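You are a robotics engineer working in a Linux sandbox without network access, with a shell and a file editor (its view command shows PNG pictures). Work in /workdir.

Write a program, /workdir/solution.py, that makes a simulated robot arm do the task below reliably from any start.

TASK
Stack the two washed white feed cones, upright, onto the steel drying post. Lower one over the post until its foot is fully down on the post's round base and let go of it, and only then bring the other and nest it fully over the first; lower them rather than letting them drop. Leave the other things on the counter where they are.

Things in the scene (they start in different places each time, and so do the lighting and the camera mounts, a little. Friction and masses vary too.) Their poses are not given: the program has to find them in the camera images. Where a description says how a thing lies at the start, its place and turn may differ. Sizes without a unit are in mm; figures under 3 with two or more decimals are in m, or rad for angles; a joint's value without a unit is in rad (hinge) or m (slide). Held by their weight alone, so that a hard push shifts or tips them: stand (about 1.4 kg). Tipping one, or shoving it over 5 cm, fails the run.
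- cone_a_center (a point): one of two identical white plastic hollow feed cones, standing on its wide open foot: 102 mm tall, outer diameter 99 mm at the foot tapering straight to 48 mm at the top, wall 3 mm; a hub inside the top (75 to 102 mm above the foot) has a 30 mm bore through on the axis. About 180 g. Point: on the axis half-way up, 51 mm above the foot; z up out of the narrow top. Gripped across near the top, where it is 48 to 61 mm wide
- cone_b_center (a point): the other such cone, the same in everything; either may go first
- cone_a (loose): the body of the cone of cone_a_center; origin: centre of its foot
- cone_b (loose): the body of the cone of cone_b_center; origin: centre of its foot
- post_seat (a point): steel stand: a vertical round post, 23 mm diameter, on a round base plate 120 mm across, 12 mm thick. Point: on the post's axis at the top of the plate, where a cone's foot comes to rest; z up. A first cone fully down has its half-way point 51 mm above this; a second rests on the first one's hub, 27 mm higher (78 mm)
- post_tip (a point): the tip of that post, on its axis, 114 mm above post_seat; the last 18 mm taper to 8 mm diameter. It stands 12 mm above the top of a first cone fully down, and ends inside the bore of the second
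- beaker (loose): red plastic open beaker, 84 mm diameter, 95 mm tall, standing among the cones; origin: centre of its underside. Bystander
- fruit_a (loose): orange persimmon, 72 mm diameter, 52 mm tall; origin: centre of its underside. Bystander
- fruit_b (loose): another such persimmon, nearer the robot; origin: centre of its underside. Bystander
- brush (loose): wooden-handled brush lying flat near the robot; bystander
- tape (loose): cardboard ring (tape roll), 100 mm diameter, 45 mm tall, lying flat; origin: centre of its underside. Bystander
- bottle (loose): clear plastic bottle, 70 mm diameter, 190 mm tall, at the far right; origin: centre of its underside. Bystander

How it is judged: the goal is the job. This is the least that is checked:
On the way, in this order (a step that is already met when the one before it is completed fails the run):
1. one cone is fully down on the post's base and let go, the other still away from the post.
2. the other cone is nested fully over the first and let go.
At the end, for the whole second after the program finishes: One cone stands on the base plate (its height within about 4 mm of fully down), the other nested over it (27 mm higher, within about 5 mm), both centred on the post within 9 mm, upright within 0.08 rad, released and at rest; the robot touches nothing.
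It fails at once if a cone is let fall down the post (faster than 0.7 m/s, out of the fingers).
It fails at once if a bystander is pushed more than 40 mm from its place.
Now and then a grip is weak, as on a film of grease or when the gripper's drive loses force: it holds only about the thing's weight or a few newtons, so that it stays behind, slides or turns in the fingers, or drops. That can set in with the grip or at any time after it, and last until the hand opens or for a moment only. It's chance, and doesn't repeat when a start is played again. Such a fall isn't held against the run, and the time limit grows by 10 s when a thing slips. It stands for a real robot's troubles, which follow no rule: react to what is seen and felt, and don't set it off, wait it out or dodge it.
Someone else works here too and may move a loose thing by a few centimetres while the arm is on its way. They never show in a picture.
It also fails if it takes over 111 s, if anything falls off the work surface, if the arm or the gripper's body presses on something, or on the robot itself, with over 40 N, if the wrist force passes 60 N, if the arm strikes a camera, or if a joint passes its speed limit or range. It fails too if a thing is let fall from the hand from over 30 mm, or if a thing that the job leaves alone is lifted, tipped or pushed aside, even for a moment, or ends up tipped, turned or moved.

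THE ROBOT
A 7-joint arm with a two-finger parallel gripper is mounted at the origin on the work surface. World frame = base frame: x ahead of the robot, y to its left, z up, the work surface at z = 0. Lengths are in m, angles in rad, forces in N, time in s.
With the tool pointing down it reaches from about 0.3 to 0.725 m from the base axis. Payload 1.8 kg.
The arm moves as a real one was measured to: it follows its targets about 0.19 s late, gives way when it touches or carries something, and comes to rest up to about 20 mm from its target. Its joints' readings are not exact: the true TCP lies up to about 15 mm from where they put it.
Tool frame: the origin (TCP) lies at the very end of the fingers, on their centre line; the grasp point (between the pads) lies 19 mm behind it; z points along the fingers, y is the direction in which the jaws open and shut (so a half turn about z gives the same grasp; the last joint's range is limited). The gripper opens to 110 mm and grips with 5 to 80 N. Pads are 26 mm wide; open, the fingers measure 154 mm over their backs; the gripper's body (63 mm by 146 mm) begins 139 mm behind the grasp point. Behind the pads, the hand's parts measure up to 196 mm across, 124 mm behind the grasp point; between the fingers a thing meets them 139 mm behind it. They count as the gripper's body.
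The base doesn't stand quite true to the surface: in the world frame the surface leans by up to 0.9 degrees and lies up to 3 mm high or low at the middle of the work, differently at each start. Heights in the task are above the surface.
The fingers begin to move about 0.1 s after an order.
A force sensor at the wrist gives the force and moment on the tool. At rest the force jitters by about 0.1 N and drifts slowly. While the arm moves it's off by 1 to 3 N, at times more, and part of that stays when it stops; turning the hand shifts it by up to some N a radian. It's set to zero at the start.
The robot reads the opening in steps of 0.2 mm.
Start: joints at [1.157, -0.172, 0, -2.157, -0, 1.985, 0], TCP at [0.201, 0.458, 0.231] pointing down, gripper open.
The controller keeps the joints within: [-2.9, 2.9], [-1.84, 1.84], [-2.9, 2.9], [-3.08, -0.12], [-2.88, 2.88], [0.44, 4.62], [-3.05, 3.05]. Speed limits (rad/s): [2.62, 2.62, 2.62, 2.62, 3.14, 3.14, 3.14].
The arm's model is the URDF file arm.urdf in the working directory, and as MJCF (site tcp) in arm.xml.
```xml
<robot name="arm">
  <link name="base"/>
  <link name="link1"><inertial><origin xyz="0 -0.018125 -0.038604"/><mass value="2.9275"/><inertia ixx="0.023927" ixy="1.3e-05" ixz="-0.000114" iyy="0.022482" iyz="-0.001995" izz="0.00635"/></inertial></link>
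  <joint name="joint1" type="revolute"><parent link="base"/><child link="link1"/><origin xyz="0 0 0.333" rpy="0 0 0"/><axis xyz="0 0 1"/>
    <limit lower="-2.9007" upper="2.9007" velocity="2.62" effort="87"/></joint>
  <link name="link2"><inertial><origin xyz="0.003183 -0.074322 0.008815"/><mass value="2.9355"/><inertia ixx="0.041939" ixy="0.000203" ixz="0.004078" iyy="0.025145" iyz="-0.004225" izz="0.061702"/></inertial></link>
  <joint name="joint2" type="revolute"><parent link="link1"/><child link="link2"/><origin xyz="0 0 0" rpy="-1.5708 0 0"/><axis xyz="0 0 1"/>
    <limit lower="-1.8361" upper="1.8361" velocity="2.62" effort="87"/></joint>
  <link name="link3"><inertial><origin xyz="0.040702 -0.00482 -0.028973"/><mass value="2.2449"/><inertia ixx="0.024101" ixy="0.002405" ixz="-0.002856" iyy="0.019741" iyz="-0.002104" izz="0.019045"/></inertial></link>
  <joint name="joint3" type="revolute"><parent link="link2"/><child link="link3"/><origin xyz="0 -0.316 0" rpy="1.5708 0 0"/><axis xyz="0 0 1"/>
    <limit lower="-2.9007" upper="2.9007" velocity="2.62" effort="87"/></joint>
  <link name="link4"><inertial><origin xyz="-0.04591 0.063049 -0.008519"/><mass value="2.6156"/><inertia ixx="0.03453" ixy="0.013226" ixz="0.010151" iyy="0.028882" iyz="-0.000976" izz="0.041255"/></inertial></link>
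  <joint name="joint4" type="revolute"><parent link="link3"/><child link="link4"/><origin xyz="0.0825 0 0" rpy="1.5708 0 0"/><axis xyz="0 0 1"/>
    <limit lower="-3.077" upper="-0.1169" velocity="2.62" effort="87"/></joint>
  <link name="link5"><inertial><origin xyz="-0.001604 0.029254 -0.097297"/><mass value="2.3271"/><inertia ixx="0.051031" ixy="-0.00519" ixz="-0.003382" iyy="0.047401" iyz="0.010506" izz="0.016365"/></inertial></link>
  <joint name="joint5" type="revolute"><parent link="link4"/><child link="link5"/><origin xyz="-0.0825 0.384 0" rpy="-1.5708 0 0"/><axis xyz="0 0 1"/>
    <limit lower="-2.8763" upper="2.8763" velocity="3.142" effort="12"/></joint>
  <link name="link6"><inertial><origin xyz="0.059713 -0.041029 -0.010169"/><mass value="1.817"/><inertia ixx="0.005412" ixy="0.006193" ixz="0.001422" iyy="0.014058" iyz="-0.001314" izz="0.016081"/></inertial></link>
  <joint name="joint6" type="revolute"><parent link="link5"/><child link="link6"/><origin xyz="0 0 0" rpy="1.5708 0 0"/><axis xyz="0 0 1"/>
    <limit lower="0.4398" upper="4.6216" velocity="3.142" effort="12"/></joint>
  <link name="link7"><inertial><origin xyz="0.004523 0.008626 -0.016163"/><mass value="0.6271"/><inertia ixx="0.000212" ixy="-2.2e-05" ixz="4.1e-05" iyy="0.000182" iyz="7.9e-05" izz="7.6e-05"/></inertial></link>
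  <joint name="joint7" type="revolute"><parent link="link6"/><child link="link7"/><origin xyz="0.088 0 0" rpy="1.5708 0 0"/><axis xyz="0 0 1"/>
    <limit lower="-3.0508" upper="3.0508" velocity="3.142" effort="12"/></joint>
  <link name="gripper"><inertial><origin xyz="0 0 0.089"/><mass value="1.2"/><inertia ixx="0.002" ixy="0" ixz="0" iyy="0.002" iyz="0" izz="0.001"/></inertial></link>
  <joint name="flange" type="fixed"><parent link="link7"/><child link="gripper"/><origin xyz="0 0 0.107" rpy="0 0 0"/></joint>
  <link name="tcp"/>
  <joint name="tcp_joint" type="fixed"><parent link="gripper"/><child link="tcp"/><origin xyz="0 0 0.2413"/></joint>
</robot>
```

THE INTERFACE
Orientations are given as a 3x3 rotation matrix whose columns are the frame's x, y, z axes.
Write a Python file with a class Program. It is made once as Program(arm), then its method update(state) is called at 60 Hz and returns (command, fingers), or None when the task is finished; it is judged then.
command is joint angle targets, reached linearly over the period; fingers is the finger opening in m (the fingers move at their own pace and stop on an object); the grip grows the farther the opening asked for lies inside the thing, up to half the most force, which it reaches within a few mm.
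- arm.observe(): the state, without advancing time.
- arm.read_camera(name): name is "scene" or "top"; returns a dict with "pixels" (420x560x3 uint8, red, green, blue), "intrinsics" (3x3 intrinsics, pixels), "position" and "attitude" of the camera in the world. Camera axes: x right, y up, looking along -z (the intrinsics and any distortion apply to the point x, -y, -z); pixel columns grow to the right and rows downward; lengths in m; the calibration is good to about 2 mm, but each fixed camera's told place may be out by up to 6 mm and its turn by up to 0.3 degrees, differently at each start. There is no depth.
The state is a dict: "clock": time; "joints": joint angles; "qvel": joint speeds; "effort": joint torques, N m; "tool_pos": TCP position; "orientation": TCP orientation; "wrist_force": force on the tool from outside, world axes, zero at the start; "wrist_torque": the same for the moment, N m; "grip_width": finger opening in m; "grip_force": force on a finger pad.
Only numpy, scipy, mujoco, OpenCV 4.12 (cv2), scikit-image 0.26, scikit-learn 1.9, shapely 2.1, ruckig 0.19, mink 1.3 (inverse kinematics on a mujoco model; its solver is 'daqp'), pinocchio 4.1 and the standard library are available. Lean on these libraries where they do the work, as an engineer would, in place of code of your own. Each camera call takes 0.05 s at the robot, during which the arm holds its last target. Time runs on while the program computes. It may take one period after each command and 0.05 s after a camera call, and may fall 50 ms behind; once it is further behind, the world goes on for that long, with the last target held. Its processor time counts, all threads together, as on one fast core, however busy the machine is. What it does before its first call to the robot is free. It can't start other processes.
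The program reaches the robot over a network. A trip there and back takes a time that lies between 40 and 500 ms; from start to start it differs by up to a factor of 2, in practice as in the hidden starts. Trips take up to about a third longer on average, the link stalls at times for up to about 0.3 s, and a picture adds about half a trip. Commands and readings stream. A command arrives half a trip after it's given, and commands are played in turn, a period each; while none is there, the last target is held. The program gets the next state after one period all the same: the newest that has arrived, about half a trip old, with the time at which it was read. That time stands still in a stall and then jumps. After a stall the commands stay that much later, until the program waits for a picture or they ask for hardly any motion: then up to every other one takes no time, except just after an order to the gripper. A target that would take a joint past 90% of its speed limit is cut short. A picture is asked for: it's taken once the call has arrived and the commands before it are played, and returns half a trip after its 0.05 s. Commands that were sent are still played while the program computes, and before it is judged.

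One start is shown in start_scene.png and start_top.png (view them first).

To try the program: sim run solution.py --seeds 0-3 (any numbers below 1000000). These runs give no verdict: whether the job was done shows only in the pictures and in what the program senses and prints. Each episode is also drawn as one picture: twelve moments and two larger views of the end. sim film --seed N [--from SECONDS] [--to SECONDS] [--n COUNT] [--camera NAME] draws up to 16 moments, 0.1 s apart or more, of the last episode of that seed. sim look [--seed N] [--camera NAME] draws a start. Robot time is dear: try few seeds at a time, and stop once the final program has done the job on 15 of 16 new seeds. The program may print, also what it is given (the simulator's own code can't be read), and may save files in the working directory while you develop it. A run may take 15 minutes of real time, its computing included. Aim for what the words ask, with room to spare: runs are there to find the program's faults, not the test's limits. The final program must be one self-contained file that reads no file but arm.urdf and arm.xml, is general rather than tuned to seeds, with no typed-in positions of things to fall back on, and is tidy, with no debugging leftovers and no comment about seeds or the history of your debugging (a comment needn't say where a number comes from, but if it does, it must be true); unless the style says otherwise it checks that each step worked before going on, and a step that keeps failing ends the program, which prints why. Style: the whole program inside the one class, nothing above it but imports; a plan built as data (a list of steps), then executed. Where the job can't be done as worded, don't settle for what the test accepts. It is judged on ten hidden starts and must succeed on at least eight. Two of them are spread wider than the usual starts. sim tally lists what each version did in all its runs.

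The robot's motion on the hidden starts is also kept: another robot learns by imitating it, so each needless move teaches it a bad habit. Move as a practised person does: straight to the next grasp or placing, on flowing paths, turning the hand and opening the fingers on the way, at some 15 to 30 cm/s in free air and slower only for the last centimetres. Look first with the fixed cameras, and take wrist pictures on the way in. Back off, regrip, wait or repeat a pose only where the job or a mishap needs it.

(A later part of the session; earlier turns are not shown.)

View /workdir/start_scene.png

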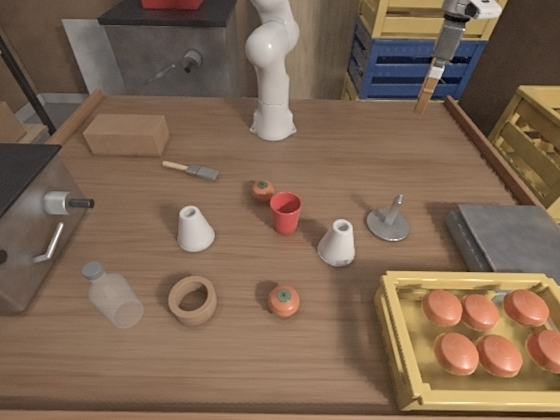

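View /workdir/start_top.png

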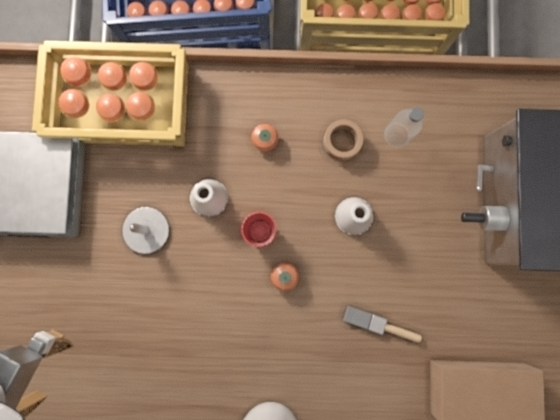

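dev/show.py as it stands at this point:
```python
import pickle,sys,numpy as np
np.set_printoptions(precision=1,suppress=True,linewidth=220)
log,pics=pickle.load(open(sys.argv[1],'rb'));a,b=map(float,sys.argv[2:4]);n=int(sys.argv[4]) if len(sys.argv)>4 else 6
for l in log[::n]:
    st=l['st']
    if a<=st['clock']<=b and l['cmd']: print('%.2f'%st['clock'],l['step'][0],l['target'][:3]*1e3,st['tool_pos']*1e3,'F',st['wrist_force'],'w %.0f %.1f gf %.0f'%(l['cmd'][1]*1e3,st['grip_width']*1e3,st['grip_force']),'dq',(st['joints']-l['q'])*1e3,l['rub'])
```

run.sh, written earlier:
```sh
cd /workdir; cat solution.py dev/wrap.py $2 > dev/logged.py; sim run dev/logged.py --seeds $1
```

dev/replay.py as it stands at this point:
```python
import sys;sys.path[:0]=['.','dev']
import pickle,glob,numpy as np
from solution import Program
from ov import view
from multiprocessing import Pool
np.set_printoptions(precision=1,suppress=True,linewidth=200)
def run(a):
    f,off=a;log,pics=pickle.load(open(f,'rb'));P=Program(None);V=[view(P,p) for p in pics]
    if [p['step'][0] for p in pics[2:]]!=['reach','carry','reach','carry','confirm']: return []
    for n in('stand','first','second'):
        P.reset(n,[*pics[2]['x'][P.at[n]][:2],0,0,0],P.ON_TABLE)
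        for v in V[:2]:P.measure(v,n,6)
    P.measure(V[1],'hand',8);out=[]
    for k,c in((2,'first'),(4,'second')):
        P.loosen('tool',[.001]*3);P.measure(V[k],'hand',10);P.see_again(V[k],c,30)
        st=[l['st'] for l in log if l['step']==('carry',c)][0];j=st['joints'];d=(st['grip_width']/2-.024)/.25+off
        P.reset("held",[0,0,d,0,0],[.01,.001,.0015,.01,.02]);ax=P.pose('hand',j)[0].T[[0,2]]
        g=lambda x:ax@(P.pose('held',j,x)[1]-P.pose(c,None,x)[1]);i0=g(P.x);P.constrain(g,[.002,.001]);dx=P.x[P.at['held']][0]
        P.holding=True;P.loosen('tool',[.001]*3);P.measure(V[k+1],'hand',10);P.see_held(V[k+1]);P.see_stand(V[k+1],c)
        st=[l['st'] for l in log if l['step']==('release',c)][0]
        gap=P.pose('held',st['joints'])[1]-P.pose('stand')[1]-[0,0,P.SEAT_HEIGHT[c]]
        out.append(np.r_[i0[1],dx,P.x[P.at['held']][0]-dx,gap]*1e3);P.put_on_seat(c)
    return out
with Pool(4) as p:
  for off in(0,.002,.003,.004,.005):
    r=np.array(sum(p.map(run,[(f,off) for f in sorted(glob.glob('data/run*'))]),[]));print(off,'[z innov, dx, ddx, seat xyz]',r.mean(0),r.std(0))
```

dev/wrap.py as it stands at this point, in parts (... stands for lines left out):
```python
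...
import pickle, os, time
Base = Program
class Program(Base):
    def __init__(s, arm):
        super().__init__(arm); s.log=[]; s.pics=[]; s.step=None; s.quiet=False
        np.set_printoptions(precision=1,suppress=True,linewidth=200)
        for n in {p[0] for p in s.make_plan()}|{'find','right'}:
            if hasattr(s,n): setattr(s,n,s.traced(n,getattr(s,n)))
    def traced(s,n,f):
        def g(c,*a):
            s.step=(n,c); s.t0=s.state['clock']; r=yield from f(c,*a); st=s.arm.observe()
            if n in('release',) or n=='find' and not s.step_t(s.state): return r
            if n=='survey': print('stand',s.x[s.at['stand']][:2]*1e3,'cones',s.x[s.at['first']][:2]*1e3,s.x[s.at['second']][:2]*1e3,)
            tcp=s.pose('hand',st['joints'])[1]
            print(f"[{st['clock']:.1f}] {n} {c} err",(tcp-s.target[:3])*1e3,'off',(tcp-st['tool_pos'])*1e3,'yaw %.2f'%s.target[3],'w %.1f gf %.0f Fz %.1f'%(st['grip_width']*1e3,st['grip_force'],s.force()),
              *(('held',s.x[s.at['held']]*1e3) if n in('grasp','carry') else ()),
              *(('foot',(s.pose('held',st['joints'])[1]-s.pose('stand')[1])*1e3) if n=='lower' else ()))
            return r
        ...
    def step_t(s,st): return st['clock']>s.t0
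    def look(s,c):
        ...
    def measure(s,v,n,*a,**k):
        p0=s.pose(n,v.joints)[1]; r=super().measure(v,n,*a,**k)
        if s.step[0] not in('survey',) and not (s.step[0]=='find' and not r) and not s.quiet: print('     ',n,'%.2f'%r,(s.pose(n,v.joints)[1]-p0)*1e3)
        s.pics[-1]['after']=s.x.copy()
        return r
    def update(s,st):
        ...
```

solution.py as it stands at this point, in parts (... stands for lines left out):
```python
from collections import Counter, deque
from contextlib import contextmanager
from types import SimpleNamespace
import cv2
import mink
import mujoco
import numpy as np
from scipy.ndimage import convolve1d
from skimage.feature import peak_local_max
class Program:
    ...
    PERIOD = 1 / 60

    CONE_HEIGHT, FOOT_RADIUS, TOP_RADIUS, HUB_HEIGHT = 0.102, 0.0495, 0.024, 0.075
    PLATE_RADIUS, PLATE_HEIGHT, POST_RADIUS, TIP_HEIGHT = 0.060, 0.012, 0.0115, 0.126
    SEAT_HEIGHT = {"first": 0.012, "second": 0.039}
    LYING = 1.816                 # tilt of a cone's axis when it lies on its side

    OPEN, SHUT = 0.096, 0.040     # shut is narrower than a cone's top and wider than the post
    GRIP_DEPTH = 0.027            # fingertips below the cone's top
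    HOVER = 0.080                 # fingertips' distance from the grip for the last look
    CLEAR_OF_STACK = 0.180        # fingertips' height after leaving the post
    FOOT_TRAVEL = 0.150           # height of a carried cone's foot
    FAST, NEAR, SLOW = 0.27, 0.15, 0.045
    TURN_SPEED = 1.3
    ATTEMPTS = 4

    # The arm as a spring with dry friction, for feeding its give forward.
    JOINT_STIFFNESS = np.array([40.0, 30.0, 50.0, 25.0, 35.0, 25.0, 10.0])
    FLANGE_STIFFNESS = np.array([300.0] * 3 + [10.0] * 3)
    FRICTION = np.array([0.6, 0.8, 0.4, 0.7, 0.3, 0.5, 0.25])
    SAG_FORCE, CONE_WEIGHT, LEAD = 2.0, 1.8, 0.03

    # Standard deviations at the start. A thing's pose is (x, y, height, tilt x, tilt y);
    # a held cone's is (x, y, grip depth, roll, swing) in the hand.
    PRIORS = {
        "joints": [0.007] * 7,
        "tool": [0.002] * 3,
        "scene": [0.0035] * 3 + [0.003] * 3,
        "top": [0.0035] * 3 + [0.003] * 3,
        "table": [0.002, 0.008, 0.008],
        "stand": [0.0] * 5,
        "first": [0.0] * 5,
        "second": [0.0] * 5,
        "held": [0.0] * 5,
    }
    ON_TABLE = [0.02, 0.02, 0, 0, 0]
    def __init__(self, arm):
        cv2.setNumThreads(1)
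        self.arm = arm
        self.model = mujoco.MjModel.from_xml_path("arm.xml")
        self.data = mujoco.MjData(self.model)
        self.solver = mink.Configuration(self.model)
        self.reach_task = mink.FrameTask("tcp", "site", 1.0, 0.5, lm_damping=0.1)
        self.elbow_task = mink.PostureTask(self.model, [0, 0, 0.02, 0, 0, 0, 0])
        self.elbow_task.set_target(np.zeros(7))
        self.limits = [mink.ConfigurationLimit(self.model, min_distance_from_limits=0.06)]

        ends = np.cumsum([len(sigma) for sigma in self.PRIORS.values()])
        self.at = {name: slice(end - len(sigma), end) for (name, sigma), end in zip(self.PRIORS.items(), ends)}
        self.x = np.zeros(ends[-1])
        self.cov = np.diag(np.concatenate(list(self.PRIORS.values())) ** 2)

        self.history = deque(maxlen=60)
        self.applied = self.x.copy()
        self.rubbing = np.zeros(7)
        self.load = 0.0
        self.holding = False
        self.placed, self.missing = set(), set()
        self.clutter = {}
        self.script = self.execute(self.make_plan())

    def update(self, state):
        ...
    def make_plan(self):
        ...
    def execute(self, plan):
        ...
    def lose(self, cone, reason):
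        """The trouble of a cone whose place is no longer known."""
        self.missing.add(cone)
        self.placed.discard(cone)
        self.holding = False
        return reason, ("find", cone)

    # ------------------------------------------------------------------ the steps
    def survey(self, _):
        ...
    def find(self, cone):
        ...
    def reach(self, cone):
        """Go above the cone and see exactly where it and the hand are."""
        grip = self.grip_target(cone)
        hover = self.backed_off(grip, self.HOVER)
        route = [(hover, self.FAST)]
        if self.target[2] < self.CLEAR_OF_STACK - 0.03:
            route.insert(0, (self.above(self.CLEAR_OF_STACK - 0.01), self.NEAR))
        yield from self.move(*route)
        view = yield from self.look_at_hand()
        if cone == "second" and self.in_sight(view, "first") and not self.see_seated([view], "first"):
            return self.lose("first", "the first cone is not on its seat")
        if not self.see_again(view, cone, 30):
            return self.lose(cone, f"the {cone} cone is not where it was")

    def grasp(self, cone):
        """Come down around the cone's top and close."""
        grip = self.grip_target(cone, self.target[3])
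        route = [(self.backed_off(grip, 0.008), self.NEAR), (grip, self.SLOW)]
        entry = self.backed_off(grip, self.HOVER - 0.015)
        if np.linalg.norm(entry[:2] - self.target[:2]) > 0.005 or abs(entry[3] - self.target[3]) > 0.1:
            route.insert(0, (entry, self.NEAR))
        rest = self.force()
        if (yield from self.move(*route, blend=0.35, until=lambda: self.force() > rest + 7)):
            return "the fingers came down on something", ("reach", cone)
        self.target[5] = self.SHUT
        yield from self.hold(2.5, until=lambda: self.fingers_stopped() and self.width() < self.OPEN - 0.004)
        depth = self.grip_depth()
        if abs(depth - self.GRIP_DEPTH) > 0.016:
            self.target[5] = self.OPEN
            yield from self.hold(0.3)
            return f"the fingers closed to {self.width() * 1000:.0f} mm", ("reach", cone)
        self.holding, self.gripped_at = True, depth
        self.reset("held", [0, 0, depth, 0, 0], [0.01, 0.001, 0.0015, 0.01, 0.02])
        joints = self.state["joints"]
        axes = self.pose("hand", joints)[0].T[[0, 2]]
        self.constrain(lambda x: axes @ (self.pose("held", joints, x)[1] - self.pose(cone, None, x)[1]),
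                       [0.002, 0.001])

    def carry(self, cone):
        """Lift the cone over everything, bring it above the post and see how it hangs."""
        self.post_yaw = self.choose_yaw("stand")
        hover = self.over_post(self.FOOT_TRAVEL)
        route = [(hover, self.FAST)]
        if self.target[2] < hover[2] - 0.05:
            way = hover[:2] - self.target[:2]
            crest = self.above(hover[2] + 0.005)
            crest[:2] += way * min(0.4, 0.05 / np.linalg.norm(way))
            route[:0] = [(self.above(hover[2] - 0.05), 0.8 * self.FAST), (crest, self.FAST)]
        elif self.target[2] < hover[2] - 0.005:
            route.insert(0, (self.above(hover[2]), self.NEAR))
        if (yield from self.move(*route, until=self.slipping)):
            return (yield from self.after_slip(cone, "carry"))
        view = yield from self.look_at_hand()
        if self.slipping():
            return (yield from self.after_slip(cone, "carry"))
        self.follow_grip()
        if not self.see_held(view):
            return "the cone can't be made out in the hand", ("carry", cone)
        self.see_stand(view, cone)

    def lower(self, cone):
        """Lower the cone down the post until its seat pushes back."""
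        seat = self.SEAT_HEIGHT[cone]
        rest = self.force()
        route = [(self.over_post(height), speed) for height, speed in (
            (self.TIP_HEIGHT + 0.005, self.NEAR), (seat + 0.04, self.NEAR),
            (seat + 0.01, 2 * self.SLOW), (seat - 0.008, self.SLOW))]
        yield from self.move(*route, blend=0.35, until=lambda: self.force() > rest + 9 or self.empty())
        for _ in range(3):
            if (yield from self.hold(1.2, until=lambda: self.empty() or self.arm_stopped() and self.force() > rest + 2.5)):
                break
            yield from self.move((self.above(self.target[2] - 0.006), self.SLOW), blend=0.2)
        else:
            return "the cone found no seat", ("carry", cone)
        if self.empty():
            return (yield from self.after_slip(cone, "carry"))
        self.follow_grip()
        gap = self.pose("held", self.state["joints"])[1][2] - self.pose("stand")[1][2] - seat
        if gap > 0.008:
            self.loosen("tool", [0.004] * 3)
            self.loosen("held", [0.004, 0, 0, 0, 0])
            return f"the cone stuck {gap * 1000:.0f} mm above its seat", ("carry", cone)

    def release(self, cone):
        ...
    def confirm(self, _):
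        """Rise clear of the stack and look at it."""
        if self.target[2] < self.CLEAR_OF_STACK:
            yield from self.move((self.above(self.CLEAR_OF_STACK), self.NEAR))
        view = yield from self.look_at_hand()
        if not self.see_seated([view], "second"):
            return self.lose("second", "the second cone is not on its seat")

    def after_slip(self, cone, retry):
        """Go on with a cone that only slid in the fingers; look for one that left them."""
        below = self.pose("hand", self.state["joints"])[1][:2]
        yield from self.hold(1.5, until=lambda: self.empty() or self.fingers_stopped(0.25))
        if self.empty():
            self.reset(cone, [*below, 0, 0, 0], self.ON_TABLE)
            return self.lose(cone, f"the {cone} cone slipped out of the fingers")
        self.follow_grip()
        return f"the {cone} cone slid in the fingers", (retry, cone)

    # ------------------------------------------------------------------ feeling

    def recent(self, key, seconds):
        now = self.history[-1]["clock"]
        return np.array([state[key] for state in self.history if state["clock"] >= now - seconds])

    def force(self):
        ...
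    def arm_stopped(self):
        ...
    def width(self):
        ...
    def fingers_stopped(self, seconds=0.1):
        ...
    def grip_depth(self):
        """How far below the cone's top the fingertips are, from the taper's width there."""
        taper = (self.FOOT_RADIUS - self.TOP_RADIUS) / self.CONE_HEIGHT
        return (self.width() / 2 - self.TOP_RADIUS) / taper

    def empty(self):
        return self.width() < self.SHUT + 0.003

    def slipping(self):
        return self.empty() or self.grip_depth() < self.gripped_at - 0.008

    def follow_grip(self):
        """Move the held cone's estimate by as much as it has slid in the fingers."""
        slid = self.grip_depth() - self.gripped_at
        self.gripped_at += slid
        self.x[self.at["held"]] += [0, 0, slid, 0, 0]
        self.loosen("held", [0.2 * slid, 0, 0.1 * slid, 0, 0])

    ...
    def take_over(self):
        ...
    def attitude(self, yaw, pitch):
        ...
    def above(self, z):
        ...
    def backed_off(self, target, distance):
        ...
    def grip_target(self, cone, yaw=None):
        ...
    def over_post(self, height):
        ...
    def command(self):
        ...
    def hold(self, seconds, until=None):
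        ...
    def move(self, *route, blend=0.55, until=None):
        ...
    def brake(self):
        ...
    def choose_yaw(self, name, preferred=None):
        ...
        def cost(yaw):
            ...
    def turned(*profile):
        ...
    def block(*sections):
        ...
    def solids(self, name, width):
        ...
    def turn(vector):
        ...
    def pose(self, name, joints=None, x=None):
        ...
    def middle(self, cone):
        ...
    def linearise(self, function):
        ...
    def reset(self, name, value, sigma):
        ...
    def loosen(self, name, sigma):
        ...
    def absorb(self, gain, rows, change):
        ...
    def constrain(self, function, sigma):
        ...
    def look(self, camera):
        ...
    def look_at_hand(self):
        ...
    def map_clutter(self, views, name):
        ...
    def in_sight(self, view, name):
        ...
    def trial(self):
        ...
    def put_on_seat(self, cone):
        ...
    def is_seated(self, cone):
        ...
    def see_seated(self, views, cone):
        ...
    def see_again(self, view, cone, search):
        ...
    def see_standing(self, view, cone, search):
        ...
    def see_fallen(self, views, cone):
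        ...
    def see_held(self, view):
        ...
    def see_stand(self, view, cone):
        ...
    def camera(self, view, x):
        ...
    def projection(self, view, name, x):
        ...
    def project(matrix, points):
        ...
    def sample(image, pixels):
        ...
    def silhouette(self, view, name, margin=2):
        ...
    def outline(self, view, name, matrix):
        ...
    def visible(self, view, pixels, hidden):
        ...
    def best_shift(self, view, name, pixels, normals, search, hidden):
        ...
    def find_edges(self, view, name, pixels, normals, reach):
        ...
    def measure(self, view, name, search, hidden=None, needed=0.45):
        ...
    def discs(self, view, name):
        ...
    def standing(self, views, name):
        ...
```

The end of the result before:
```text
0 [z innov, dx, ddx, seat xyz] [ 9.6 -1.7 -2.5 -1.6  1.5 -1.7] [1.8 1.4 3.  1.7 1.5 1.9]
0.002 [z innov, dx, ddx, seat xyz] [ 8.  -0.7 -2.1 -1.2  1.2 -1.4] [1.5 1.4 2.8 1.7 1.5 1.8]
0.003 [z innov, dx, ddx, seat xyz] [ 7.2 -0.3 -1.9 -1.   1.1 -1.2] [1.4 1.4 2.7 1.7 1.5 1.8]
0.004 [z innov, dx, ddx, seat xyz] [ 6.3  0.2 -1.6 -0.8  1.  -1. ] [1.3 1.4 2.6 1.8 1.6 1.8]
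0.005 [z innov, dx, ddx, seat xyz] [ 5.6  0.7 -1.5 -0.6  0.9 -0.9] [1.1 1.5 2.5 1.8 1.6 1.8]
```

```bash
cd /workdir; sed -i 's/(0,.002,.003,.004,.005)/(.008,.010,.012,.014,.016)/' dev/replay.py; OMP_NUM_THREADS=1 python dev/replay.py; python - <<'E'
import pickle,glob,numpy as np
np.set_printoptions(precision=1,suppress=True,linewidth=200)
log,_=pickle.load(open('data/run_18102_5336.pkl','rb'))
for l in log[::2]:
    st=l['st']
    if 6.7<st['clock']<7.3 or 8.1<st['clock']<8.45 or 12.6<st['clock']<13.7: print('%.2f z %.1f w %.1f gf %.0f'%(st['clock'],st['tool_pos'][2]*1e3,st['grip_width']*1e3,st['grip_force']),end=' | ')
E
```

```text
0.008 [z innov, dx, ddx, seat xyz] [ 3.1  2.1 -0.6 -0.   0.8 -0.3] [1.  1.7 2.2 2.2 2.  1.9]
0.01 [z innov, dx, ddx, seat xyz] [ 1.5  3.  -0.4  0.3  0.5 -0.1] [1.1 1.8 2.  2.  2.  1.8]
0.012 [z innov, dx, ddx, seat xyz] [-0.2  4.   0.1  0.8  0.4  0.4] [1.2 1.9 1.8 2.3 2.3 2. ]
0.014 [z innov, dx, ddx, seat xyz] [-1.8  4.9  0.5  1.1  0.2  0.6] [1.5 2.1 1.7 2.4 2.5 2. ]
0.016 [z innov, dx, ddx, seat xyz] [-3.4  5.8  0.8  1.5  0.1  1. ] [1.8 2.3 1.6 2.5 2.7 2. ]
6.72 z 74.6 w 58.1 gf 39 | 6.77 z 74.5 w 58.1 gf 39 | 6.80 z 74.5 w 58.1 gf 39 | 6.83 z 74.5 w 58.1 gf 39 | 6.86 z 74.5 w 55.9 gf 43 | 6.88 z 75.2 w 54.7 gf 40 | 6.92 z 77.1 w 53.7 gf 41 | 6.95 z 79.6 w 52.5 gf 41 | 6.98 z 82.4 w 51.1 gf 40 | 7.03 z 86.0 w 49.2 gf 41 | 7.07 z 89.5 w 47.2 gf 40 | 7.10 z 91.9 w 46.0 gf 40 | 7.12 z 93.3 w 45.3 gf 42 | 7.16 z 94.8 w 44.6 gf 42 | 7.20 z 95.5 w 44.1 gf 42 | 7.23 z 95.6 w 44.1 gf 42 | 7.24 z 95.6 w 44.1 gf 42 | 7.28 z 95.6 w 44.1 gf 42 | 8.12 z 97.4 w 43.4 gf 41 | 8.15 z 98.1 w 43.1 gf 41 | 8.18 z 99.1 w 42.7 gf 41 | 8.22 z 100.5 w 41.9 gf 40 | 8.25 z 102.3 w 41.2 gf 31 | 8.30 z 105.5 w 40.7 gf 12 | 8.33 z 108.3 w 40.2 gf 0 | 8.37 z 111.7 w 40.2 gf 0 | 8.39 z 114.7 w 40.0 gf 0 | 8.42 z 118.0 w 40.0 gf 0 | 12.61 z 66.2 w 58.8 gf 39 | 12.64 z 66.1 w 58.8 gf 39 | 12.68 z 66.1 w 58.8 gf 39 | 12.71 z 66.1 w 58.3 gf 42 | 12.76 z 68.6 w 58.1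 gf 30 | 12.78 z 69.8 w 57.8 gf 29 | 12.80 z 71.7 w 56.9 gf 29 | 12.83 z 74.3 w 55.9 gf 29 | 12.89 z 78.5 w 54.0 gf 29 | 12.93 z 80.3 w 53.0 gf 28 | 12.96 z 81.8 w 52.3 gf 28 | 12.99 z 82.8 w 51.8 gf 28 | 12.99 z 82.8 w 51.8 gf 28 | 13.04 z 83.6 w 51.3 gf 28 | 13.07 z 83.8 w 51.3 gf 28 | 13.12 z 83.8 w 51.3 gf 28 | 13.15 z 83.8 w 51.3 gf 28 | 13.18 z 83.8 w 51.3 gf 28 | 13.22 z 83.9 w 51.3 gf 28 | 13.26 z 84.2 w 51.1 gf 28 | 13.29 z 84.6 w 50.9 gf 28 | 13.32 z 85.4 w 50.6 gf 28 | 13.36 z 86.6 w 49.9 gf 28 | 13.38 z 87.8 w 49.2 gf 28 | 13.41 z 89.3 w 48.4 gf 28 | 13.44 z 91.6 w 47.2 gf 28 | 13.49 z 95.1 w 45.5 gf 28 | 13.53 z 97.2 w 44.6 gf 28 | 13.56 z 98.7 w 43.9 gf 28 | 13.57 z 99.0 w 43.9 gf 28 | 13.59 z 99.6 w 43.4 gf 28 | 13.62 z 100.0 w 43.1 gf 28 | 13.69 z 100.0 w 43.1 gf 28 |
```

```bash
cd /workdir; cat > dev/fitarm.py <<'E'
import pickle,glob,numpy as np,mujoco,sys
from scipy.optimize import least_squares
np.set_printoptions(precision=2,suppress=True,linewidth=200)
m=mujoco.MjModel.from_xml_path('arm.xml');d=mujoco.MjData(m);S=[]
for f in sorted(glob.glob('data/run*'))[2:]:
    log,pics=pickle.load(open(f,'rb'))
    for i in range(5,len(log)-2):
        a,b=log[i],log[i+1]
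        if a['step'][0]=='grasp' and b['step'][0]=='carry': st=a['st'];kind=1
        elif b['st']['clock']-a['st']['clock']>.55 and log[i-1]['step'][0] in('reach','carry'): st=b['st'];a=log[i-1];kind=0
        else: continue
        d.qpos[:]=st['joints'];mujoco.mj_forward(m,d);J=np.zeros((6,7));Jt=np.zeros((6,7));mujoco.mj_jacBody(m,d,J[:3],J[3:],m.nbody-1);mujoco.mj_jacSite(m,d,Jt[:3],Jt[3:],0)
        S.append((a['cmd'][0]-st['joints'],a['rub'],a['load']-2,J,Jt,kind))
print(len(S))
def res(p,raw=False):
    r=[]
    for e,rub,l,J,Jt,k in S:
        K=np.diag([40,30,50,25,35,25,10.])+J.T*np.repeat(p[:2],3)@J
        x=np.linalg.solve(K,p[2:9]*rub+J[2]*(p[9]+l*p[10]))-e
        r.append(np.r_[Jt[:3]@x*1e3,Jt[3:]@x*100,x*50])
    return np.array(r) if raw else np.r_[np.ravel(r),(p[2:9]-p0[2:9])*3]
p0=np.array([300,10,0.6,0.8,0.4,0.7,0.3,0.5,0.25,2,1]);k=np.array([s[5] for s in S])
s=least_squares(res,p0,x_scale=p0,loss='soft_l1',f_scale=2)
for p in(p0,s.x):
    r=res(p,True);print(p)
    for kk in(0,1):print(r[k==kk,:6].mean(0),r[k==kk,:6].std(0))
E
python dev/fitarm.py
```

```text
27
[300.    10.     0.6    0.8    0.4    0.7    0.3    0.5    0.25   2.     1.  ]
[-0.78  0.85 -3.29  0.63  0.42 -0.34] [0.75 2.77 1.68 0.29 0.36 0.39]
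[-2.12  0.19 -6.1   0.69  0.74 -0.66] [0.67 1.25 0.3  0.28 0.33 0.27]
[707.23   9.01   0.27   0.97   0.4    0.86   0.4    0.42   0.25   7.28   1.35]
[-0.07  0.79  0.24  0.61  0.08 -0.38] [0.95 1.88 1.16 0.3  0.42 0.24]
[-0.03  0.03 -0.28  0.57  0.04 -0.66] [0.47 1.37 0.3  0.2  0.3  0.21]
```

```bash
cd /workdir; python - <<'E'
s=open('solution.py').read()
def rep(a,b):
    global s
    assert s.count(a)==1,a
    s=s.replace(a,b)
rep("[300.0] * 3 + [10.0] * 3","[700.0] * 3 + [9.0] * 3")
rep("[0.6, 0.8, 0.4, 0.7, 0.3, 0.5, 0.25]","[0.35, 0.95, 0.4, 0.85, 0.4, 0.42, 0.25]")
rep("2.0, 1.8, 0.03","7.2, 2.0, 0.03")
rep("0.096, 0.040 ","0.096, 0.032 ")
rep("GRIP_DEPTH = 0.027 ","GRIP_DEPTH = 0.033 ")
rep("    HOVER = 0.080 ","    FINGER_GIVE = 0.00014         # how much wider the soft fingertips stand than read, per newton\n    HOVER = 0.085 ")
rep("ATTEMPTS = 4","ATTEMPTS = 5")
rep("""        return (self.width() / 2 - self.TOP_RADIUS) / taper""","""        span = self.width() + self.FINGER_GIVE * self.recent("grip_force", 0.04).mean()
        return (span / 2 - self.TOP_RADIUS) / taper""")
rep("return self.width() < self.SHUT + 0.003","return self.grip_depth() < -0.006")
rep("return self.empty() or self.grip_depth() < self.gripped_at - 0.008","return self.empty() or self.grip_depth() < self.gripped_at - 0.007")
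rep('''        grip = self.grip_target(cone)
        hover = self.backed_off(grip, self.HOVER)
        route = [(hover, self.FAST)]
        if self.target[2] < self.CLEAR_OF_STACK - 0.03:
            route.insert(0, (self.above(self.CLEAR_OF_STACK - 0.01), self.NEAR))
        yield from self.move(*route)
''','''        hover = self.backed_off(self.grip_target(cone), self.HOVER)
        if np.linalg.norm(hover[:2] - self.target[:2]) > 0.02 or self.target[2] > hover[2] + 0.04:
            route = [(hover, self.FAST)]
            if self.target[2] < self.CLEAR_OF_STACK - 0.03:
                route.insert(0, (self.above(self.CLEAR_OF_STACK - 0.01), self.NEAR))
            yield from self.move(*route)
''')
rep('''        entry = self.backed_off(grip, self.HOVER - 0.015)
''','''        entry = self.backed_off(grip, np.clip(self.target[2] - grip[2] - 0.015, 0.008, self.HOVER))
''')
rep('''            return "the fingers came down on something", ("reach", cone)
''','''            yield from self.move((self.backed_off(grip, self.HOVER), self.NEAR))
            return "the fingers came down on something", ("reach", cone)
''')
rep('''        depth = self.grip_depth()
        if abs(depth - self.GRIP_DEPTH) > 0.016:
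            self.target[5] = self.OPEN
            yield from self.hold(0.3)
            return f"the fingers closed to {self.width() * 1000:.0f} mm", ("reach", cone)
''','''        depth = self.grip_depth()
        if abs(depth - self.GRIP_DEPTH) > 0.015:
            reason = f"the fingers closed to {self.width() * 1000:.0f} mm"
            yield from self.let_go()
            return reason, ("reach", cone)
''')
rep('''        self.holding = False
        self.target[5] = self.OPEN
        shut = self.width()
        if not (yield from self.hold(2.0, until=lambda: self.width() > min(shut + 0.001, self.OPEN - 0.01))):
''','''        if not (yield from self.let_go()):
''')
a=s.index('    def after_slip'); b=s.index("    # ------------------------------------------------------------------ feeling")
s=s[:a]+'''    def after_slip(self, cone):
        """Grip again a cone that stayed on the counter, look for one that
        fell, and go on with one that only slid a little in the fingers."""
        below = self.pose("hand", self.state["joints"])[1][:2]
        self.follow_grip()
        if self.pose("held", self.state["joints"])[1][2] < self.pose(cone)[1][2] + 0.008 > self.foot_commanded() - 0.02:
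            pass
        yield from self.hold(1.5, until=lambda: self.empty() or self.fingers_stopped(0.25))
        self.follow_grip()
        lifted = self.pose("held", self.state["joints"])[1] - self.pose(cone)[1]
        if np.linalg.norm(lifted) < 0.015:
            yield from self.let_go()
            return f"the {cone} cone stayed behind", ("reach", cone)
        if self.empty():
            self.reset(cone, [*below, 0, 0, 0], self.ON_TABLE)
            return self.lose(cone, f"the {cone} cone slipped out of the fingers")
        return f"the {cone} cone slid in the fingers", ("carry", cone)

    def let_go(self):
        """Open the fingers; returns True once they are felt to open."""
        self.holding = False
        self.target[5] = self.OPEN
        shut = self.width()
        return (yield from self.hold(2.0, until=lambda: self.width() > min(shut + 0.003, self.OPEN - 0.01)))

'''.replace('''        self.follow_grip()
        if self.pose("held", self.state["joints"])[1][2] < self.pose(cone)[1][2] + 0.008 > self.foot_commanded() - 0.02:
            pass
''','')+s[b:]
s=s.replace('self.after_slip(cone, "carry")','self.after_slip(cone)')
rep('''        slid = self.grip_depth() - self.gripped_at
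''','''        slid = max(self.grip_depth(), 0.0) - self.gripped_at
''')
open('solution.py','w').write(s)
w=open('dev/wrap.py').read()
w=w.replace("and not s.quiet:","and (s.verbose or r<.6):").replace("s.quiet=False","s.verbose=False").replace("if n in('release',) or","if n in('release',) or n in('reach','confirm') and not r or")
open('dev/wrap.py','w').write(w)
E
bash dev/run.sh 3,8,9,10,11,12 2>&1 | head -150
```

```text
seed 3: ran (28.32 s, 0.17 s of it while the program computed)
  peaks (forces smoothed over 0.04 s; joint_speed as a share of its limit): {'wrist_N': 4.77, 'joint_speed': 0.43}; upsets: ['cone_a was moved 25 mm at 6.1 s']
  printed:
    stand [617.6 214.5] cones [612.8 -97.1] [ 523.5 -364.6]
    [1.1] survey None err [-7.2 -3.7 -7.1] off [-7.2 -3.7 -7.1] yaw 1.16 w 110.4 gf 0 Fz 0.0
    [6.8] grasp first err [-0.5 -2.   0.5] off [-6.3  6.3 -7.1] yaw 0.26 w 57.8 gf 39 Fz -1.6 held [ 0.4  0.  31.4  0.   0.1]
    [9.8] carry first err [-1.4  4.5 -0.2] off [-6.6  6.6 -7. ] yaw -0.46 w 57.8 gf 39 Fz -1.8 held [ -2.7  -1.   31.8  -1.1 -32.6]
    [11.9] lower first err [-0.8  1.2  9.7] off [-7.8  5.8 -6.9] yaw -0.46 w 57.8 gf 39 Fz 2.9 foot [-3.3  2.5 13.9]
    [18.5] grasp second err [0.9 1.7 0.1] off [-0.1 10.1 -5.1] yaw 1.24 w 58.3 gf 39 Fz -1.6 held [-2.5 -0.  32.2  0.  -0.7]
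    [22.5] carry second err [-2.   1.6 -0.9] off [-6.   6.5 -6.8] yaw -0.46 w 58.3 gf 39 Fz -1.5 held [ -5.8  -0.7  32.6  -5.2 -31.2]
    [24.4] lower second err [-0.3  2.6  9.3] off [-6.9  5.8 -6.8] yaw -0.46 w 58.3 gf 39 Fz 2.9 foot [-3.1  3.6 40.5]
    Both cones are on the post.
    data/run_18520_10289.pkl
seed 8: ran (26.42 s, 0.16 s of it while the program computed)
  peaks (forces smoothed over 0.04 s; joint_speed as a share of its limit): {'wrist_N': 5.93, 'joint_speed': 0.33}; upsets: ['cone_a was moved 16 mm at 3.7 s']
  printed:
    stand [535.4 250.6] cones [582.7 113.9] [ 496.6 -275.3]
    [1.0] survey None err [-2.2 -5.1 -7.2] off [-2.2 -5.1 -7.2] yaw 1.16 w 110.4 gf 0 Fz 0.0
    [6.3] grasp first err [-0.   0.2  0.1] off [-7.7  2.1 -9.3] yaw -0.34 w 57.8 gf 39 Fz -1.1 held [-0.5  0.  31.6  0.  -0.1]
    [8.6] carry first err [-0.7  5.8  2.6] off [-5.6  4.3 -8.6] yaw -0.41 w 57.8 gf 39 Fz -1.3 held [ -1.4  -0.4  31.8  -1.6 -19.7]
    [10.7] lower first err [-1.   2.2  8.9] off [-7.   2.5 -8.4] yaw -0.41 w 57.8 gf 39 Fz 4.6 foot [-2.3  3.7 13. ]
    [16.9] grasp second err [ 0.2  0.3 -0.3] off [-0.6  6.4 -7.2] yaw 0.49 w 59.0 gf 39 Fz -1.5 held [-1.1 -0.  33.1  0.  -0.3]
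    [20.7] carry second err [-2.6  3.8 -0.6] off [-3.8  5.  -7.3] yaw -0.41 w 59.0 gf 39 Fz -1.5 held [ -1.8  -0.5  33.2  -1.8 -40.3]
    [22.6] lower second err [-1.3  3.2  8.9] off [-4.9  3.5 -7.3] yaw -0.41 w 59.0 gf 39 Fz 4.1 foot [-4.1  5.4 40.2]
    Both cones are on the post.
    data/run_18514_10288.pkl
seed 9: ran (25.4 s, 0.17 s of it while the program computed)
  peaks (forces smoothed over 0.04 s; joint_speed as a share of its limit): {'wrist_N': 5.49, 'joint_speed': 0.34}; upsets: ['cone_a was moved 22 mm at 2.9 s']
  printed:
    stand [577.  308.3] cones [559.7 165. ] [ 395.5 -280.6]
    [0.8] survey None err [-1.2 -4.3 -3.3] off [-1.2 -4.3 -3.3] yaw 1.16 w 110.4 gf 0 Fz 0.0
    [5.4] grasp first err [-0.8  2.   0.2] off [-7.4  2.4 -6.9] yaw -0.27 w 58.1 gf 39 Fz -1.5 held [ 0.7  0.  31.8  0.   0.2]
    [7.8] carry first err [-2.6  3.9 -2. ] off [-7.4  4.3 -9.3] yaw -0.54 w 58.1 gf 39 Fz -1.9 held [  0.8  -0.2  31.5   4.4 -19.2]
    [9.8] lower first err [-1.9  2.3  6. ] off [-8.6  2.7 -9.2] yaw -0.54 w 58.1 gf 39 Fz 3.7 foot [-3.   4.3 10.2]
          hand 0.58 [-0.7  0.4 -0.8]
    [15.9] grasp second err [0.4 0.4 0.5] off [-3.9  8.2 -7.8] yaw 0.46 w 58.3 gf 39 Fz -1.2 held [-1.5  0.  32.   0.  -0.4]
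    [19.9] carry second err [-3.5  2.7  0.8] off [-8.9  4.1 -8.4] yaw -0.53 w 58.3 gf 39 Fz -1.2 held [ -4.1  -0.5  31.7  13.8 -23. ]
    [21.8] lower second err [-1.7  2.2  7. ] off [-9.8  3.1 -8.3] yaw -0.53 w 58.3 gf 39 Fz 5.1 foot [-2.6  5.  38.2]
    Both cones are on the post.
    data/run_18508_10290.pkl
seed 10: ran (26.19 s, 0.17 s of it while the program computed)
  peaks (forces smoothed over 0.04 s; joint_speed as a share of its limit): {'wrist_N': 5.61, 'joint_speed': 0.34}
  printed:
    stand [515.5 229.1] cones [453.5  -7. ] [ 397.3 -312.6]
    [0.9] survey None err [-2.4 -2.7 -5.4] off [-2.4 -2.7 -5.4] yaw 1.16 w 110.4 gf 0 Fz 0.0
    [5.9] grasp first err [ 0.   2.8 -0. ] off [-6.4  5.  -6.1] yaw 0.06 w 59.0 gf 39 Fz -1.3 held [-0.6 -0.  33.   0.  -0.2]
    [8.6] carry first err [-1.1  3.8 -1.5] off [-6.2  5.2 -8.3] yaw -0.37 w 59.0 gf 39 Fz -1.2 held [ -0.7   0.1  32.8  19.9 -15.7]
    [10.7] lower first err [-0.3  1.4  7.7] off [-7.3  3.5 -8. ] yaw -0.37 w 59.0 gf 39 Fz 4.4 foot [-0.3  3.5 11.9]
          hand 0.56 [-0.1  0.   1. ]
    [16.7] grasp second err [ 0.4  0.1 -0.1] off [-1.8  8.2 -6.4] yaw 0.49 w 59.3 gf 39 Fz -1.1 held [-0.9 -0.  33.3 -0.  -0.3]
    [20.6] carry second err [-0.9  2.8 -0.9] off [-5.5  5.4 -7.6] yaw -0.37 w 59.3 gf 39 Fz -1.9 held [ -3.2  -0.4  33.4   4.6 -33.3]
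    [22.4] lower second err [-0.6  2.8  7.9] off [-6.3  4.  -7.4] yaw -0.37 w 59.3 gf 39 Fz 4.1 foot [-2.   4.1 39.1]
    Both cones are on the post.
    data/run_18509_10286.pkl
seed 11: ran (26.18 s, 0.17 s of it while the program computed)
  peaks (forces smoothed over 0.04 s; joint_speed as a share of its limit): {'wrist_N': 5.27, 'joint_speed': 0.34}
  printed:
    stand [ 483.3 -318.2] cones [538.4   5.5] [476.8 239.7]
    [0.8] survey None err [-7.3 -6.5 -4.5] off [-7.3 -6.5 -4.5] yaw 1.16 w 110.4 gf 0 Fz 0.0
    [5.8] grasp first err [-0.2 -2.1 -0.1] off [-9.1  2.9 -5.4] yaw 0.08 w 58.8 gf 39 Fz -1.3 held [-0.1 -0.  32.7  0.  -0. ]
    [8.8] carry first err [ 0.1  0.4 -1.3] off [-3.6  7.5 -6.8] yaw 0.60 w 58.8 gf 39 Fz -1.7 held [  0.9  -0.4  32.2 -20.9  -8.8]
    [10.8] lower first err [1.1 2.  7.1] off [-4.9  8.1 -6.6] yaw 0.60 w 58.8 gf 39 Fz 5.3 foot [ 1.7  0.7 11.3]
    [16.8] grasp second err [-1.3  1.9 -0.2] off [-10.6   0.3  -5.3] yaw -0.35 w 58.8 gf 39 Fz -1.2 held [ 1.7 -0.  32.8  0.   0.5]
    [20.7] carry second err [ 0.5 -0.2 -0.6] off [-3.5  7.5 -6.7] yaw 0.60 w 58.8 gf 39 Fz -0.9 held [  3.   -0.3  32.4 -20.1 -32.4]
    [22.6] lower second err [1.1 1.5 7.3] off [-4.8  8.  -6.5] yaw 0.60 w 58.8 gf 39 Fz 4.6 foot [ 0.3 -0.5 38.5]
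    Both cones are on the post.
    data/run_18632_11192.pkl
seed 12: ran (27.46 s, 0.16 s of it while the program computed)
  peaks (forces smoothed over 0.04 s; joint_speed as a share of its limit): {'wrist_N': 17.66, 'joint_speed': 0.38}
  printed:
    stand [584.5 304.3] cones [495.9 111.7] [346.4 294.1]
    [1.0] survey None err [-4.1 -3.2 -7.5] off [-4.1 -3.2 -7.5] yaw 1.16 w 110.4 gf 0 Fz 0.0
    [5.8] grasp first err [-0.2 -0.5 -0.3] off [-7.5  2.7 -5.9] yaw 0.16 w 59.5 gf 39 Fz -1.4 held [ 0.8  0.  33.6 -0.   0.2]
    [8.4] carry first err [-0.8  2.1 -2.2] off [-5.7  3.1 -9.7] yaw -0.40 w 59.5 gf 39 Fz -1.6 held [ -0.2  -0.9  33.8   3.1 -17.5]
    [10.5] lower first err [-1.1  1.6  6.8] off [-7.2  1.8 -9.5] yaw -0.40 w 59.5 gf 39 Fz 3.1 foot [-2.7  3.  10.9]
          hand 0.55 [0.3 0.9 0.5]
    [15.4] grasp second err [-1.6  0.6  0.3] off [-5.7 -1.9 -6.6] yaw -0.37 w 58.3 gf 39 Fz -1.8 held [ 2.   0.  32.   0.   0.6]
    [16.5] carry second err [ 6.2  4.1 20.2] off [-5.5 -1.6 -6.9] yaw -0.37 w 51.3 gf 0 Fz 10.0 held [2.  0.  5.6 0.  0.6]
    'carry' failed: the second cone stayed behind.
    [18.6] grasp second err [ 0.2 -3.4  2.5] off [-5.  -4.1 -5.9] yaw -0.37 w 54.7 gf 39 Fz 0.5 held [-2.1  0.  27.7  0.  -0.7]
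    [20.6] carry second err [-67.9  -5.9   3.3] off [-4.1 -0.3 -7.7] yaw -0.40 w 49.9 gf 38 Fz -1.7 held [-2.1  0.  17.9  0.  -0.7]
    'carry' failed: the second cone slid in the fingers.
    [21.9] carry second err [3.  1.  0.1] off [-3.8  1.1 -6.4] yaw -0.40 w 49.9 gf 38 Fz -1.9 held [ -3.7  -1.2  17.9  19.2 -39.6]
    [23.8] lower second err [-1.5  1.9  8.7] off [-4.9 -0.1 -6.2] yaw -0.40 w 49.9 gf 39 Fz 3.8 foot [-4.9  5.6 40. ]
    Both cones are on the post.
    data/run_18659_11195.pkl
seed 3 drawn, picture: /workdir/pics/film_31_3.png
seed 8 drawn, picture: /workdir/pics/film_31_8.png
seed 9 drawn, picture: /workdir/pics/film_31_9.png
seed 10 drawn, picture: /workdir/pics/film_31_10.png
seed 11 drawn, picture: /workdir/pics/film_31_11.png
seed 12 drawn, picture: /workdir/pics/film_31_12.png
6 run
```

```bash
cd /workdir; python dev/show.py data/run_18659_11195.pkl 15.2 21 5 | sed 's/dq.*//'; python - <<'E'
import pickle,glob,numpy as np
np.set_printoptions(precision=1,suppress=True,linewidth=200)
for f in sorted(glob.glob('data/run*'))[8:]:
    log,pics=pickle.load(open(f,'rb'));x=log[-1]['x']*1e3;s=x[25:30];print(x[30:35]-s,x[35:40]-s)
E
```

View /workdir/pics/film_31_12.png

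```text
15.25 grasp [346.1 293.9  64.8] [350.1 296.3  71.8] F [-0.1  0.7 -0.1] w 32 91.1 gf 0 
15.34 grasp [346.1 293.9  64.8] [350.4 296.6  71.9] F [ 0.4  0.7 -1. ] w 32 60.5 gf 7 
15.42 grasp [346.1 293.9  64.8] [350.2 296.4  71.7] F [ 0.4  0.9 -1.8] w 32 58.3 gf 39 
15.49 carry [346.1 293.9  64.8] [350.2 296.4  71.7] F [ 0.3  1.  -1.3] w 32 58.3 gf 39 
15.58 carry [346.1 293.9  65.1] [351.5 297.2  73.8] F [-2.6 -4.1 15.5] w 32 53.7 gf 41 
15.68 carry [346.1 293.9  65.4] [354.1 298.   80.2] F [-2.9 -4.8 16.9] w 32 50.6 gf 41 
15.75 carry [346.1 293.9  65.5] [355.9 298.5  85.4] F [-2.5 -4.3 16.2] w 32 48.0 gf 41 
15.83 carry [346.1 293.9  65.5] [357.3 299.1  89.6] F [-3.1 -4.1 16.1] w 32 45.8 gf 41 
15.90 carry [346.1 293.9  65.5] [357.9 299.6  91.3] F [-2.3 -2.7 15.2] w 32 45.1 gf 41 
15.98 carry [346.1 293.9  65.5] [358.  299.8  91.7] F [-1.9 -1.8 14.6] w 32 44.8 gf 41 
16.09 carry [346.1 293.9  65.5] [358.  299.8  91.9] F [-1.4 -1.5 14.1] w 96 44.8 gf 41 
16.18 carry [346.1 293.9  65.5] [357.9 299.7  92.5] F [-0.7 -1.3 12. ] w 96 44.6 gf 41 
16.26 carry [346.1 293.9  65.5] [357.9 299.6  92.6] F [-0.4 -1.1 11.9] w 96 44.6 gf 41 
16.34 carry [346.1 293.9  65.5] [357.9 299.6  92.6] F [-0.4 -1.  12.1] w 96 44.6 gf 41 
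16.42 carry [346.1 293.9  65.5] [357.9 299.6  92.6] F [-0.4 -1.1 12. ] w 96 44.6 gf 41 
16.51 carry [346.1 293.9  65.5] [357.9 299.6  92.6] F [-0.1 -0.3 11.4] w 96 47.7 gf 6 
16.59 reach [346.1 293.9  65.5] [356.2 298.2  90. ] F [0.5 1.3 0.8] w 96 73.7 gf 0 
16.67 reach [346.1 293.9  65.5] [353.5 295.9  85.3] F [ 0.4  1.  -0.3] w 96 91.3 gf 0 
17.27 grasp [346.1 293.9  65.5] [349.5 292.6  76.8] F [ 0.2  0.8 -0. ] w 96 95.9 gf 0 
17.34 grasp [346.4 294.3  66.1] [349.5 292.6  76.8] F [0.1 0.8 0. ] w 96 95.9 gf 0 
17.43 grasp [347.6 296.2  68.1] [349.5 292.6  76.8] F [0.1 0.9 0.1] w 96 95.9 gf 0 
17.51 grasp [348.8 298.2  68.8] [349.5 292.6  76.8] F [0.2 0.8 0.2] w 96 95.9 gf 0 
17.58 grasp [349.1 298.7  66.4] [349.5 292.6  76.8] F [0.4 0.8 0.2] w 96 95.9 gf 0 
17.68 grasp [349.1 298.7  64.5] [349.5 292.6  76.8] F [0.3 0.7 0.3] w 96 95.9 gf 0 
17.74 grasp [349.1 298.7  64.1] [349.5 292.6  76.7] F [-0.1  0.5 -0. ] w 96 95.9 gf 0 
17.84 grasp [349.1 298.7  64.1] [350.5 293.8  76.8] F [-0.6  0.3 -0.4] w 32 95.9 gf 0 
17.93 grasp [349.1 298.7  64.1] [352.4 296.1  77.5] F [-0.1  0.7  0.9] w 32 95.9 gf 0 
18.02 grasp [349.1 298.7  64.1] [353.8 298.2  77.6] F [0.6 0.9 0.7] w 32 95.9 gf 0 
18.09 grasp [349.1 298.7  64.1] [354.1 298.9  76.4] F [-0.1  0.7  0. ] w 32 95.9 gf 0 
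18.18 grasp [349.1 298.7  64.1] [354.3 299.3  74.7] F [ 0.3  0.7 -0.1] w 32 95.9 gf 0 
18.27 grasp [349.1 298.7  64.1] [354.3 299.3  73.7] F [ 0.3  0.9 -0. ] w 32 95.4 gf 0 
18.35 grasp [349.1 298.7  64.1] [354.3 299.3  73.2] F [0.1 0.8 0.2] w 32 73.0 gf 0 
18.43 grasp [349.1 298.7  64.1] [354.5 299.5  73. ] F [ 0.1  1.1 -1.6] w 32 54.7 gf 39 
18.48 grasp [349.1 298.7  64.1] [354.3 299.4  72.6] F [0.1 1.2 0.6] w 32 54.7 gf 39 
18.60 carry [349.1 298.7  64.1] [354.4 299.4  72.5] F [-0.2  0.6  1.4] w 32 54.7 gf 39 
18.68 carry [349.1 298.7  64.6] [354.3 299.4  72.5] F [-0.1  0.6  1.3] w 32 54.7 gf 39 
18.77 carry [349.1 298.7  67.7] [354.4 299.4  72.5] F [-0.2  0.6  1.2] w 32 54.7 gf 39 
18.84 carry [349.1 298.7  75.6] [354.4 299.4  72.5] F [-0.1  0.7  1.3] w 32 54.7 gf 39 
18.93 carry [349.1 298.7  88.8] [354.4 299.4  72.5] F [-0.   0.5  1.5] w 32 54.7 gf 39 
19.02 carry [349.1 298.7 105.5] [354.4 299.4  72.5] F [-0.1  0.3  1.2] w 32 54.7 gf 39 
19.09 carry [349.1 298.7 123.5] [354.3 299.5  72.5] F [-0.1  0.3  1.3] w 32 54.7 gf 39 
19.18 carry [349.7 298.7 141.4] [354.4 299.6  72.6] F [-0.2  0.6 -1.1] w 32 54.7 gf 39 
19.27 carry [352.7 298.8 159.1] [354.1 299.5  73.8] F [ 0.2  0.5 -3.6] w 32 54.7 gf 38 
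19.35 carry [359.9 298.9 176.5] [353.6 299.3  78.7] F [ 0.6  1.  -3.6] w 32 54.7 gf 38 
19.43 carry [371.6 299.2 193.1] [353.8 299.7  89.1] F [ 0.5  0.6 -3.4] w 32 54.7 gf 38 
19.52 carry [386.9 299.6 207.5] [354.7 300.5 104.9] F [ 0.   1.3 -3.2] w 32 54.7 gf 38 
19.59 carry [404.8 300.  217.5] [355.7 301.3 122.2] F [ 0.7  1.  -3. ] w 32 54.7 gf 38 
19.68 carry [425.  300.5 222.4] [356.7 302.2 142.8] F [-0.3  1.1 -1.6] w 32 54.7 gf 38 
19.77 carry [446.8 301.1 223.4] [358.5 303.2 165.5] F [-0.5 -0.5 -2.5] w 32 54.7 gf 38 
19.84 carry [469.2 301.6 223. ] [362.6 303.6 183.2] F [-0.4  1.1 -1.8] w 32 54.7 gf 39 
19.93 carry [491.7 302.1 222.3] [371.6 303.3 201.2] F [-1.4  1.6 -1.9] w 32 54.7 gf 38 
20.01 carry [514.2 302.7 221.7] [384.7 302.1 217.2] F [-0.2  1.5 -1.5] w 32 54.7 gf 39 
20.08 carry [536.5 303.2 221.1] [399.6 300.7 228.6] F [-1.   2.   0.6] w 32 54.7 gf 39 
20.18 carry [556.8 303.7 220.6] [420.4 299.3 236.9] F [-0.1  0.3  0. ] w 32 54.7 gf 39 
20.27 carry [572.1 304.1 220.2] [442.7 298.5 239.1] F [ 1.1 -0.2  0.2] w 32 54.7 gf 39 
20.33 carry [580.9 304.3 219.9] [459.9 298.3 238.5] F [ 0.   0.9 -1.4] w 32 50.1 gf 39 
20.43 carry [586.5 304.5 219.8] [483.7 298.3 235.4] F [ 0.9  0.5 -1.8] w 32 49.9 gf 38 
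20.49 carry [589.3 304.5 219.7] [501.4 298.6 233.1] F [ 1.3  0.7 -1.6] w 32 49.9 gf 38 
20.60 carry [589.6 304.5 219.7] [530.1 299.1 230.3] F [ 0.9  1.  -2.4] w 32 49.9 gf 38 
20.68 carry [589.6 304.5 219.8] [550.4 299.5 228.7] F [ 1.   0.4 -1.8] w 32 49.9 gf 38 
20.75 carry [589.4 304.5 220.8] [564.2 299.8 227.4] F [ 1.6 -0.4 -1.8] w 32 49.9 gf 38 
20.83 carry [588.4 304.5 223.2] [576.9 300.3 225.7] F [ 1.5  0.4 -1.9] w 32 49.9 gf 38 
20.92 carry [586.9 304.5 226.2] [585.1 301.3 224.5] F [ 1.   1.4 -1.9] w 32 49.9 gf 38 
21.00 carry [585.3 304.4 228.5] [589.6 302.6 224. ] F [ 1.4  1.1 -2. ] w 32 49.9 gf 38 
[-0.2  3.1 15.6 21.2 41.2] [-0.1  2.5 39.5 15.8 18.6]
[-0.4  1.8 15.8 18.6 63.7] [ 0.3  3.1 41.1 16.3 19.9]
[-1.3  1.4 16.5 23.1 59.6] [-0.2  1.7 43.2 12.4 35.3]
[-0.9  0.5 15.6 25.5 34.7] [ 0.2  2.5 40.9 13.5 -4.6]
[ -0.8  -0.1  11.1 -19.9   9. ] [ -0.9  -0.4  39.7 -32.5  33.7]
[-0.2  2.  17.9 20.3 43.9] [-0.1  2.2 43.5 16.8 27.4]
```

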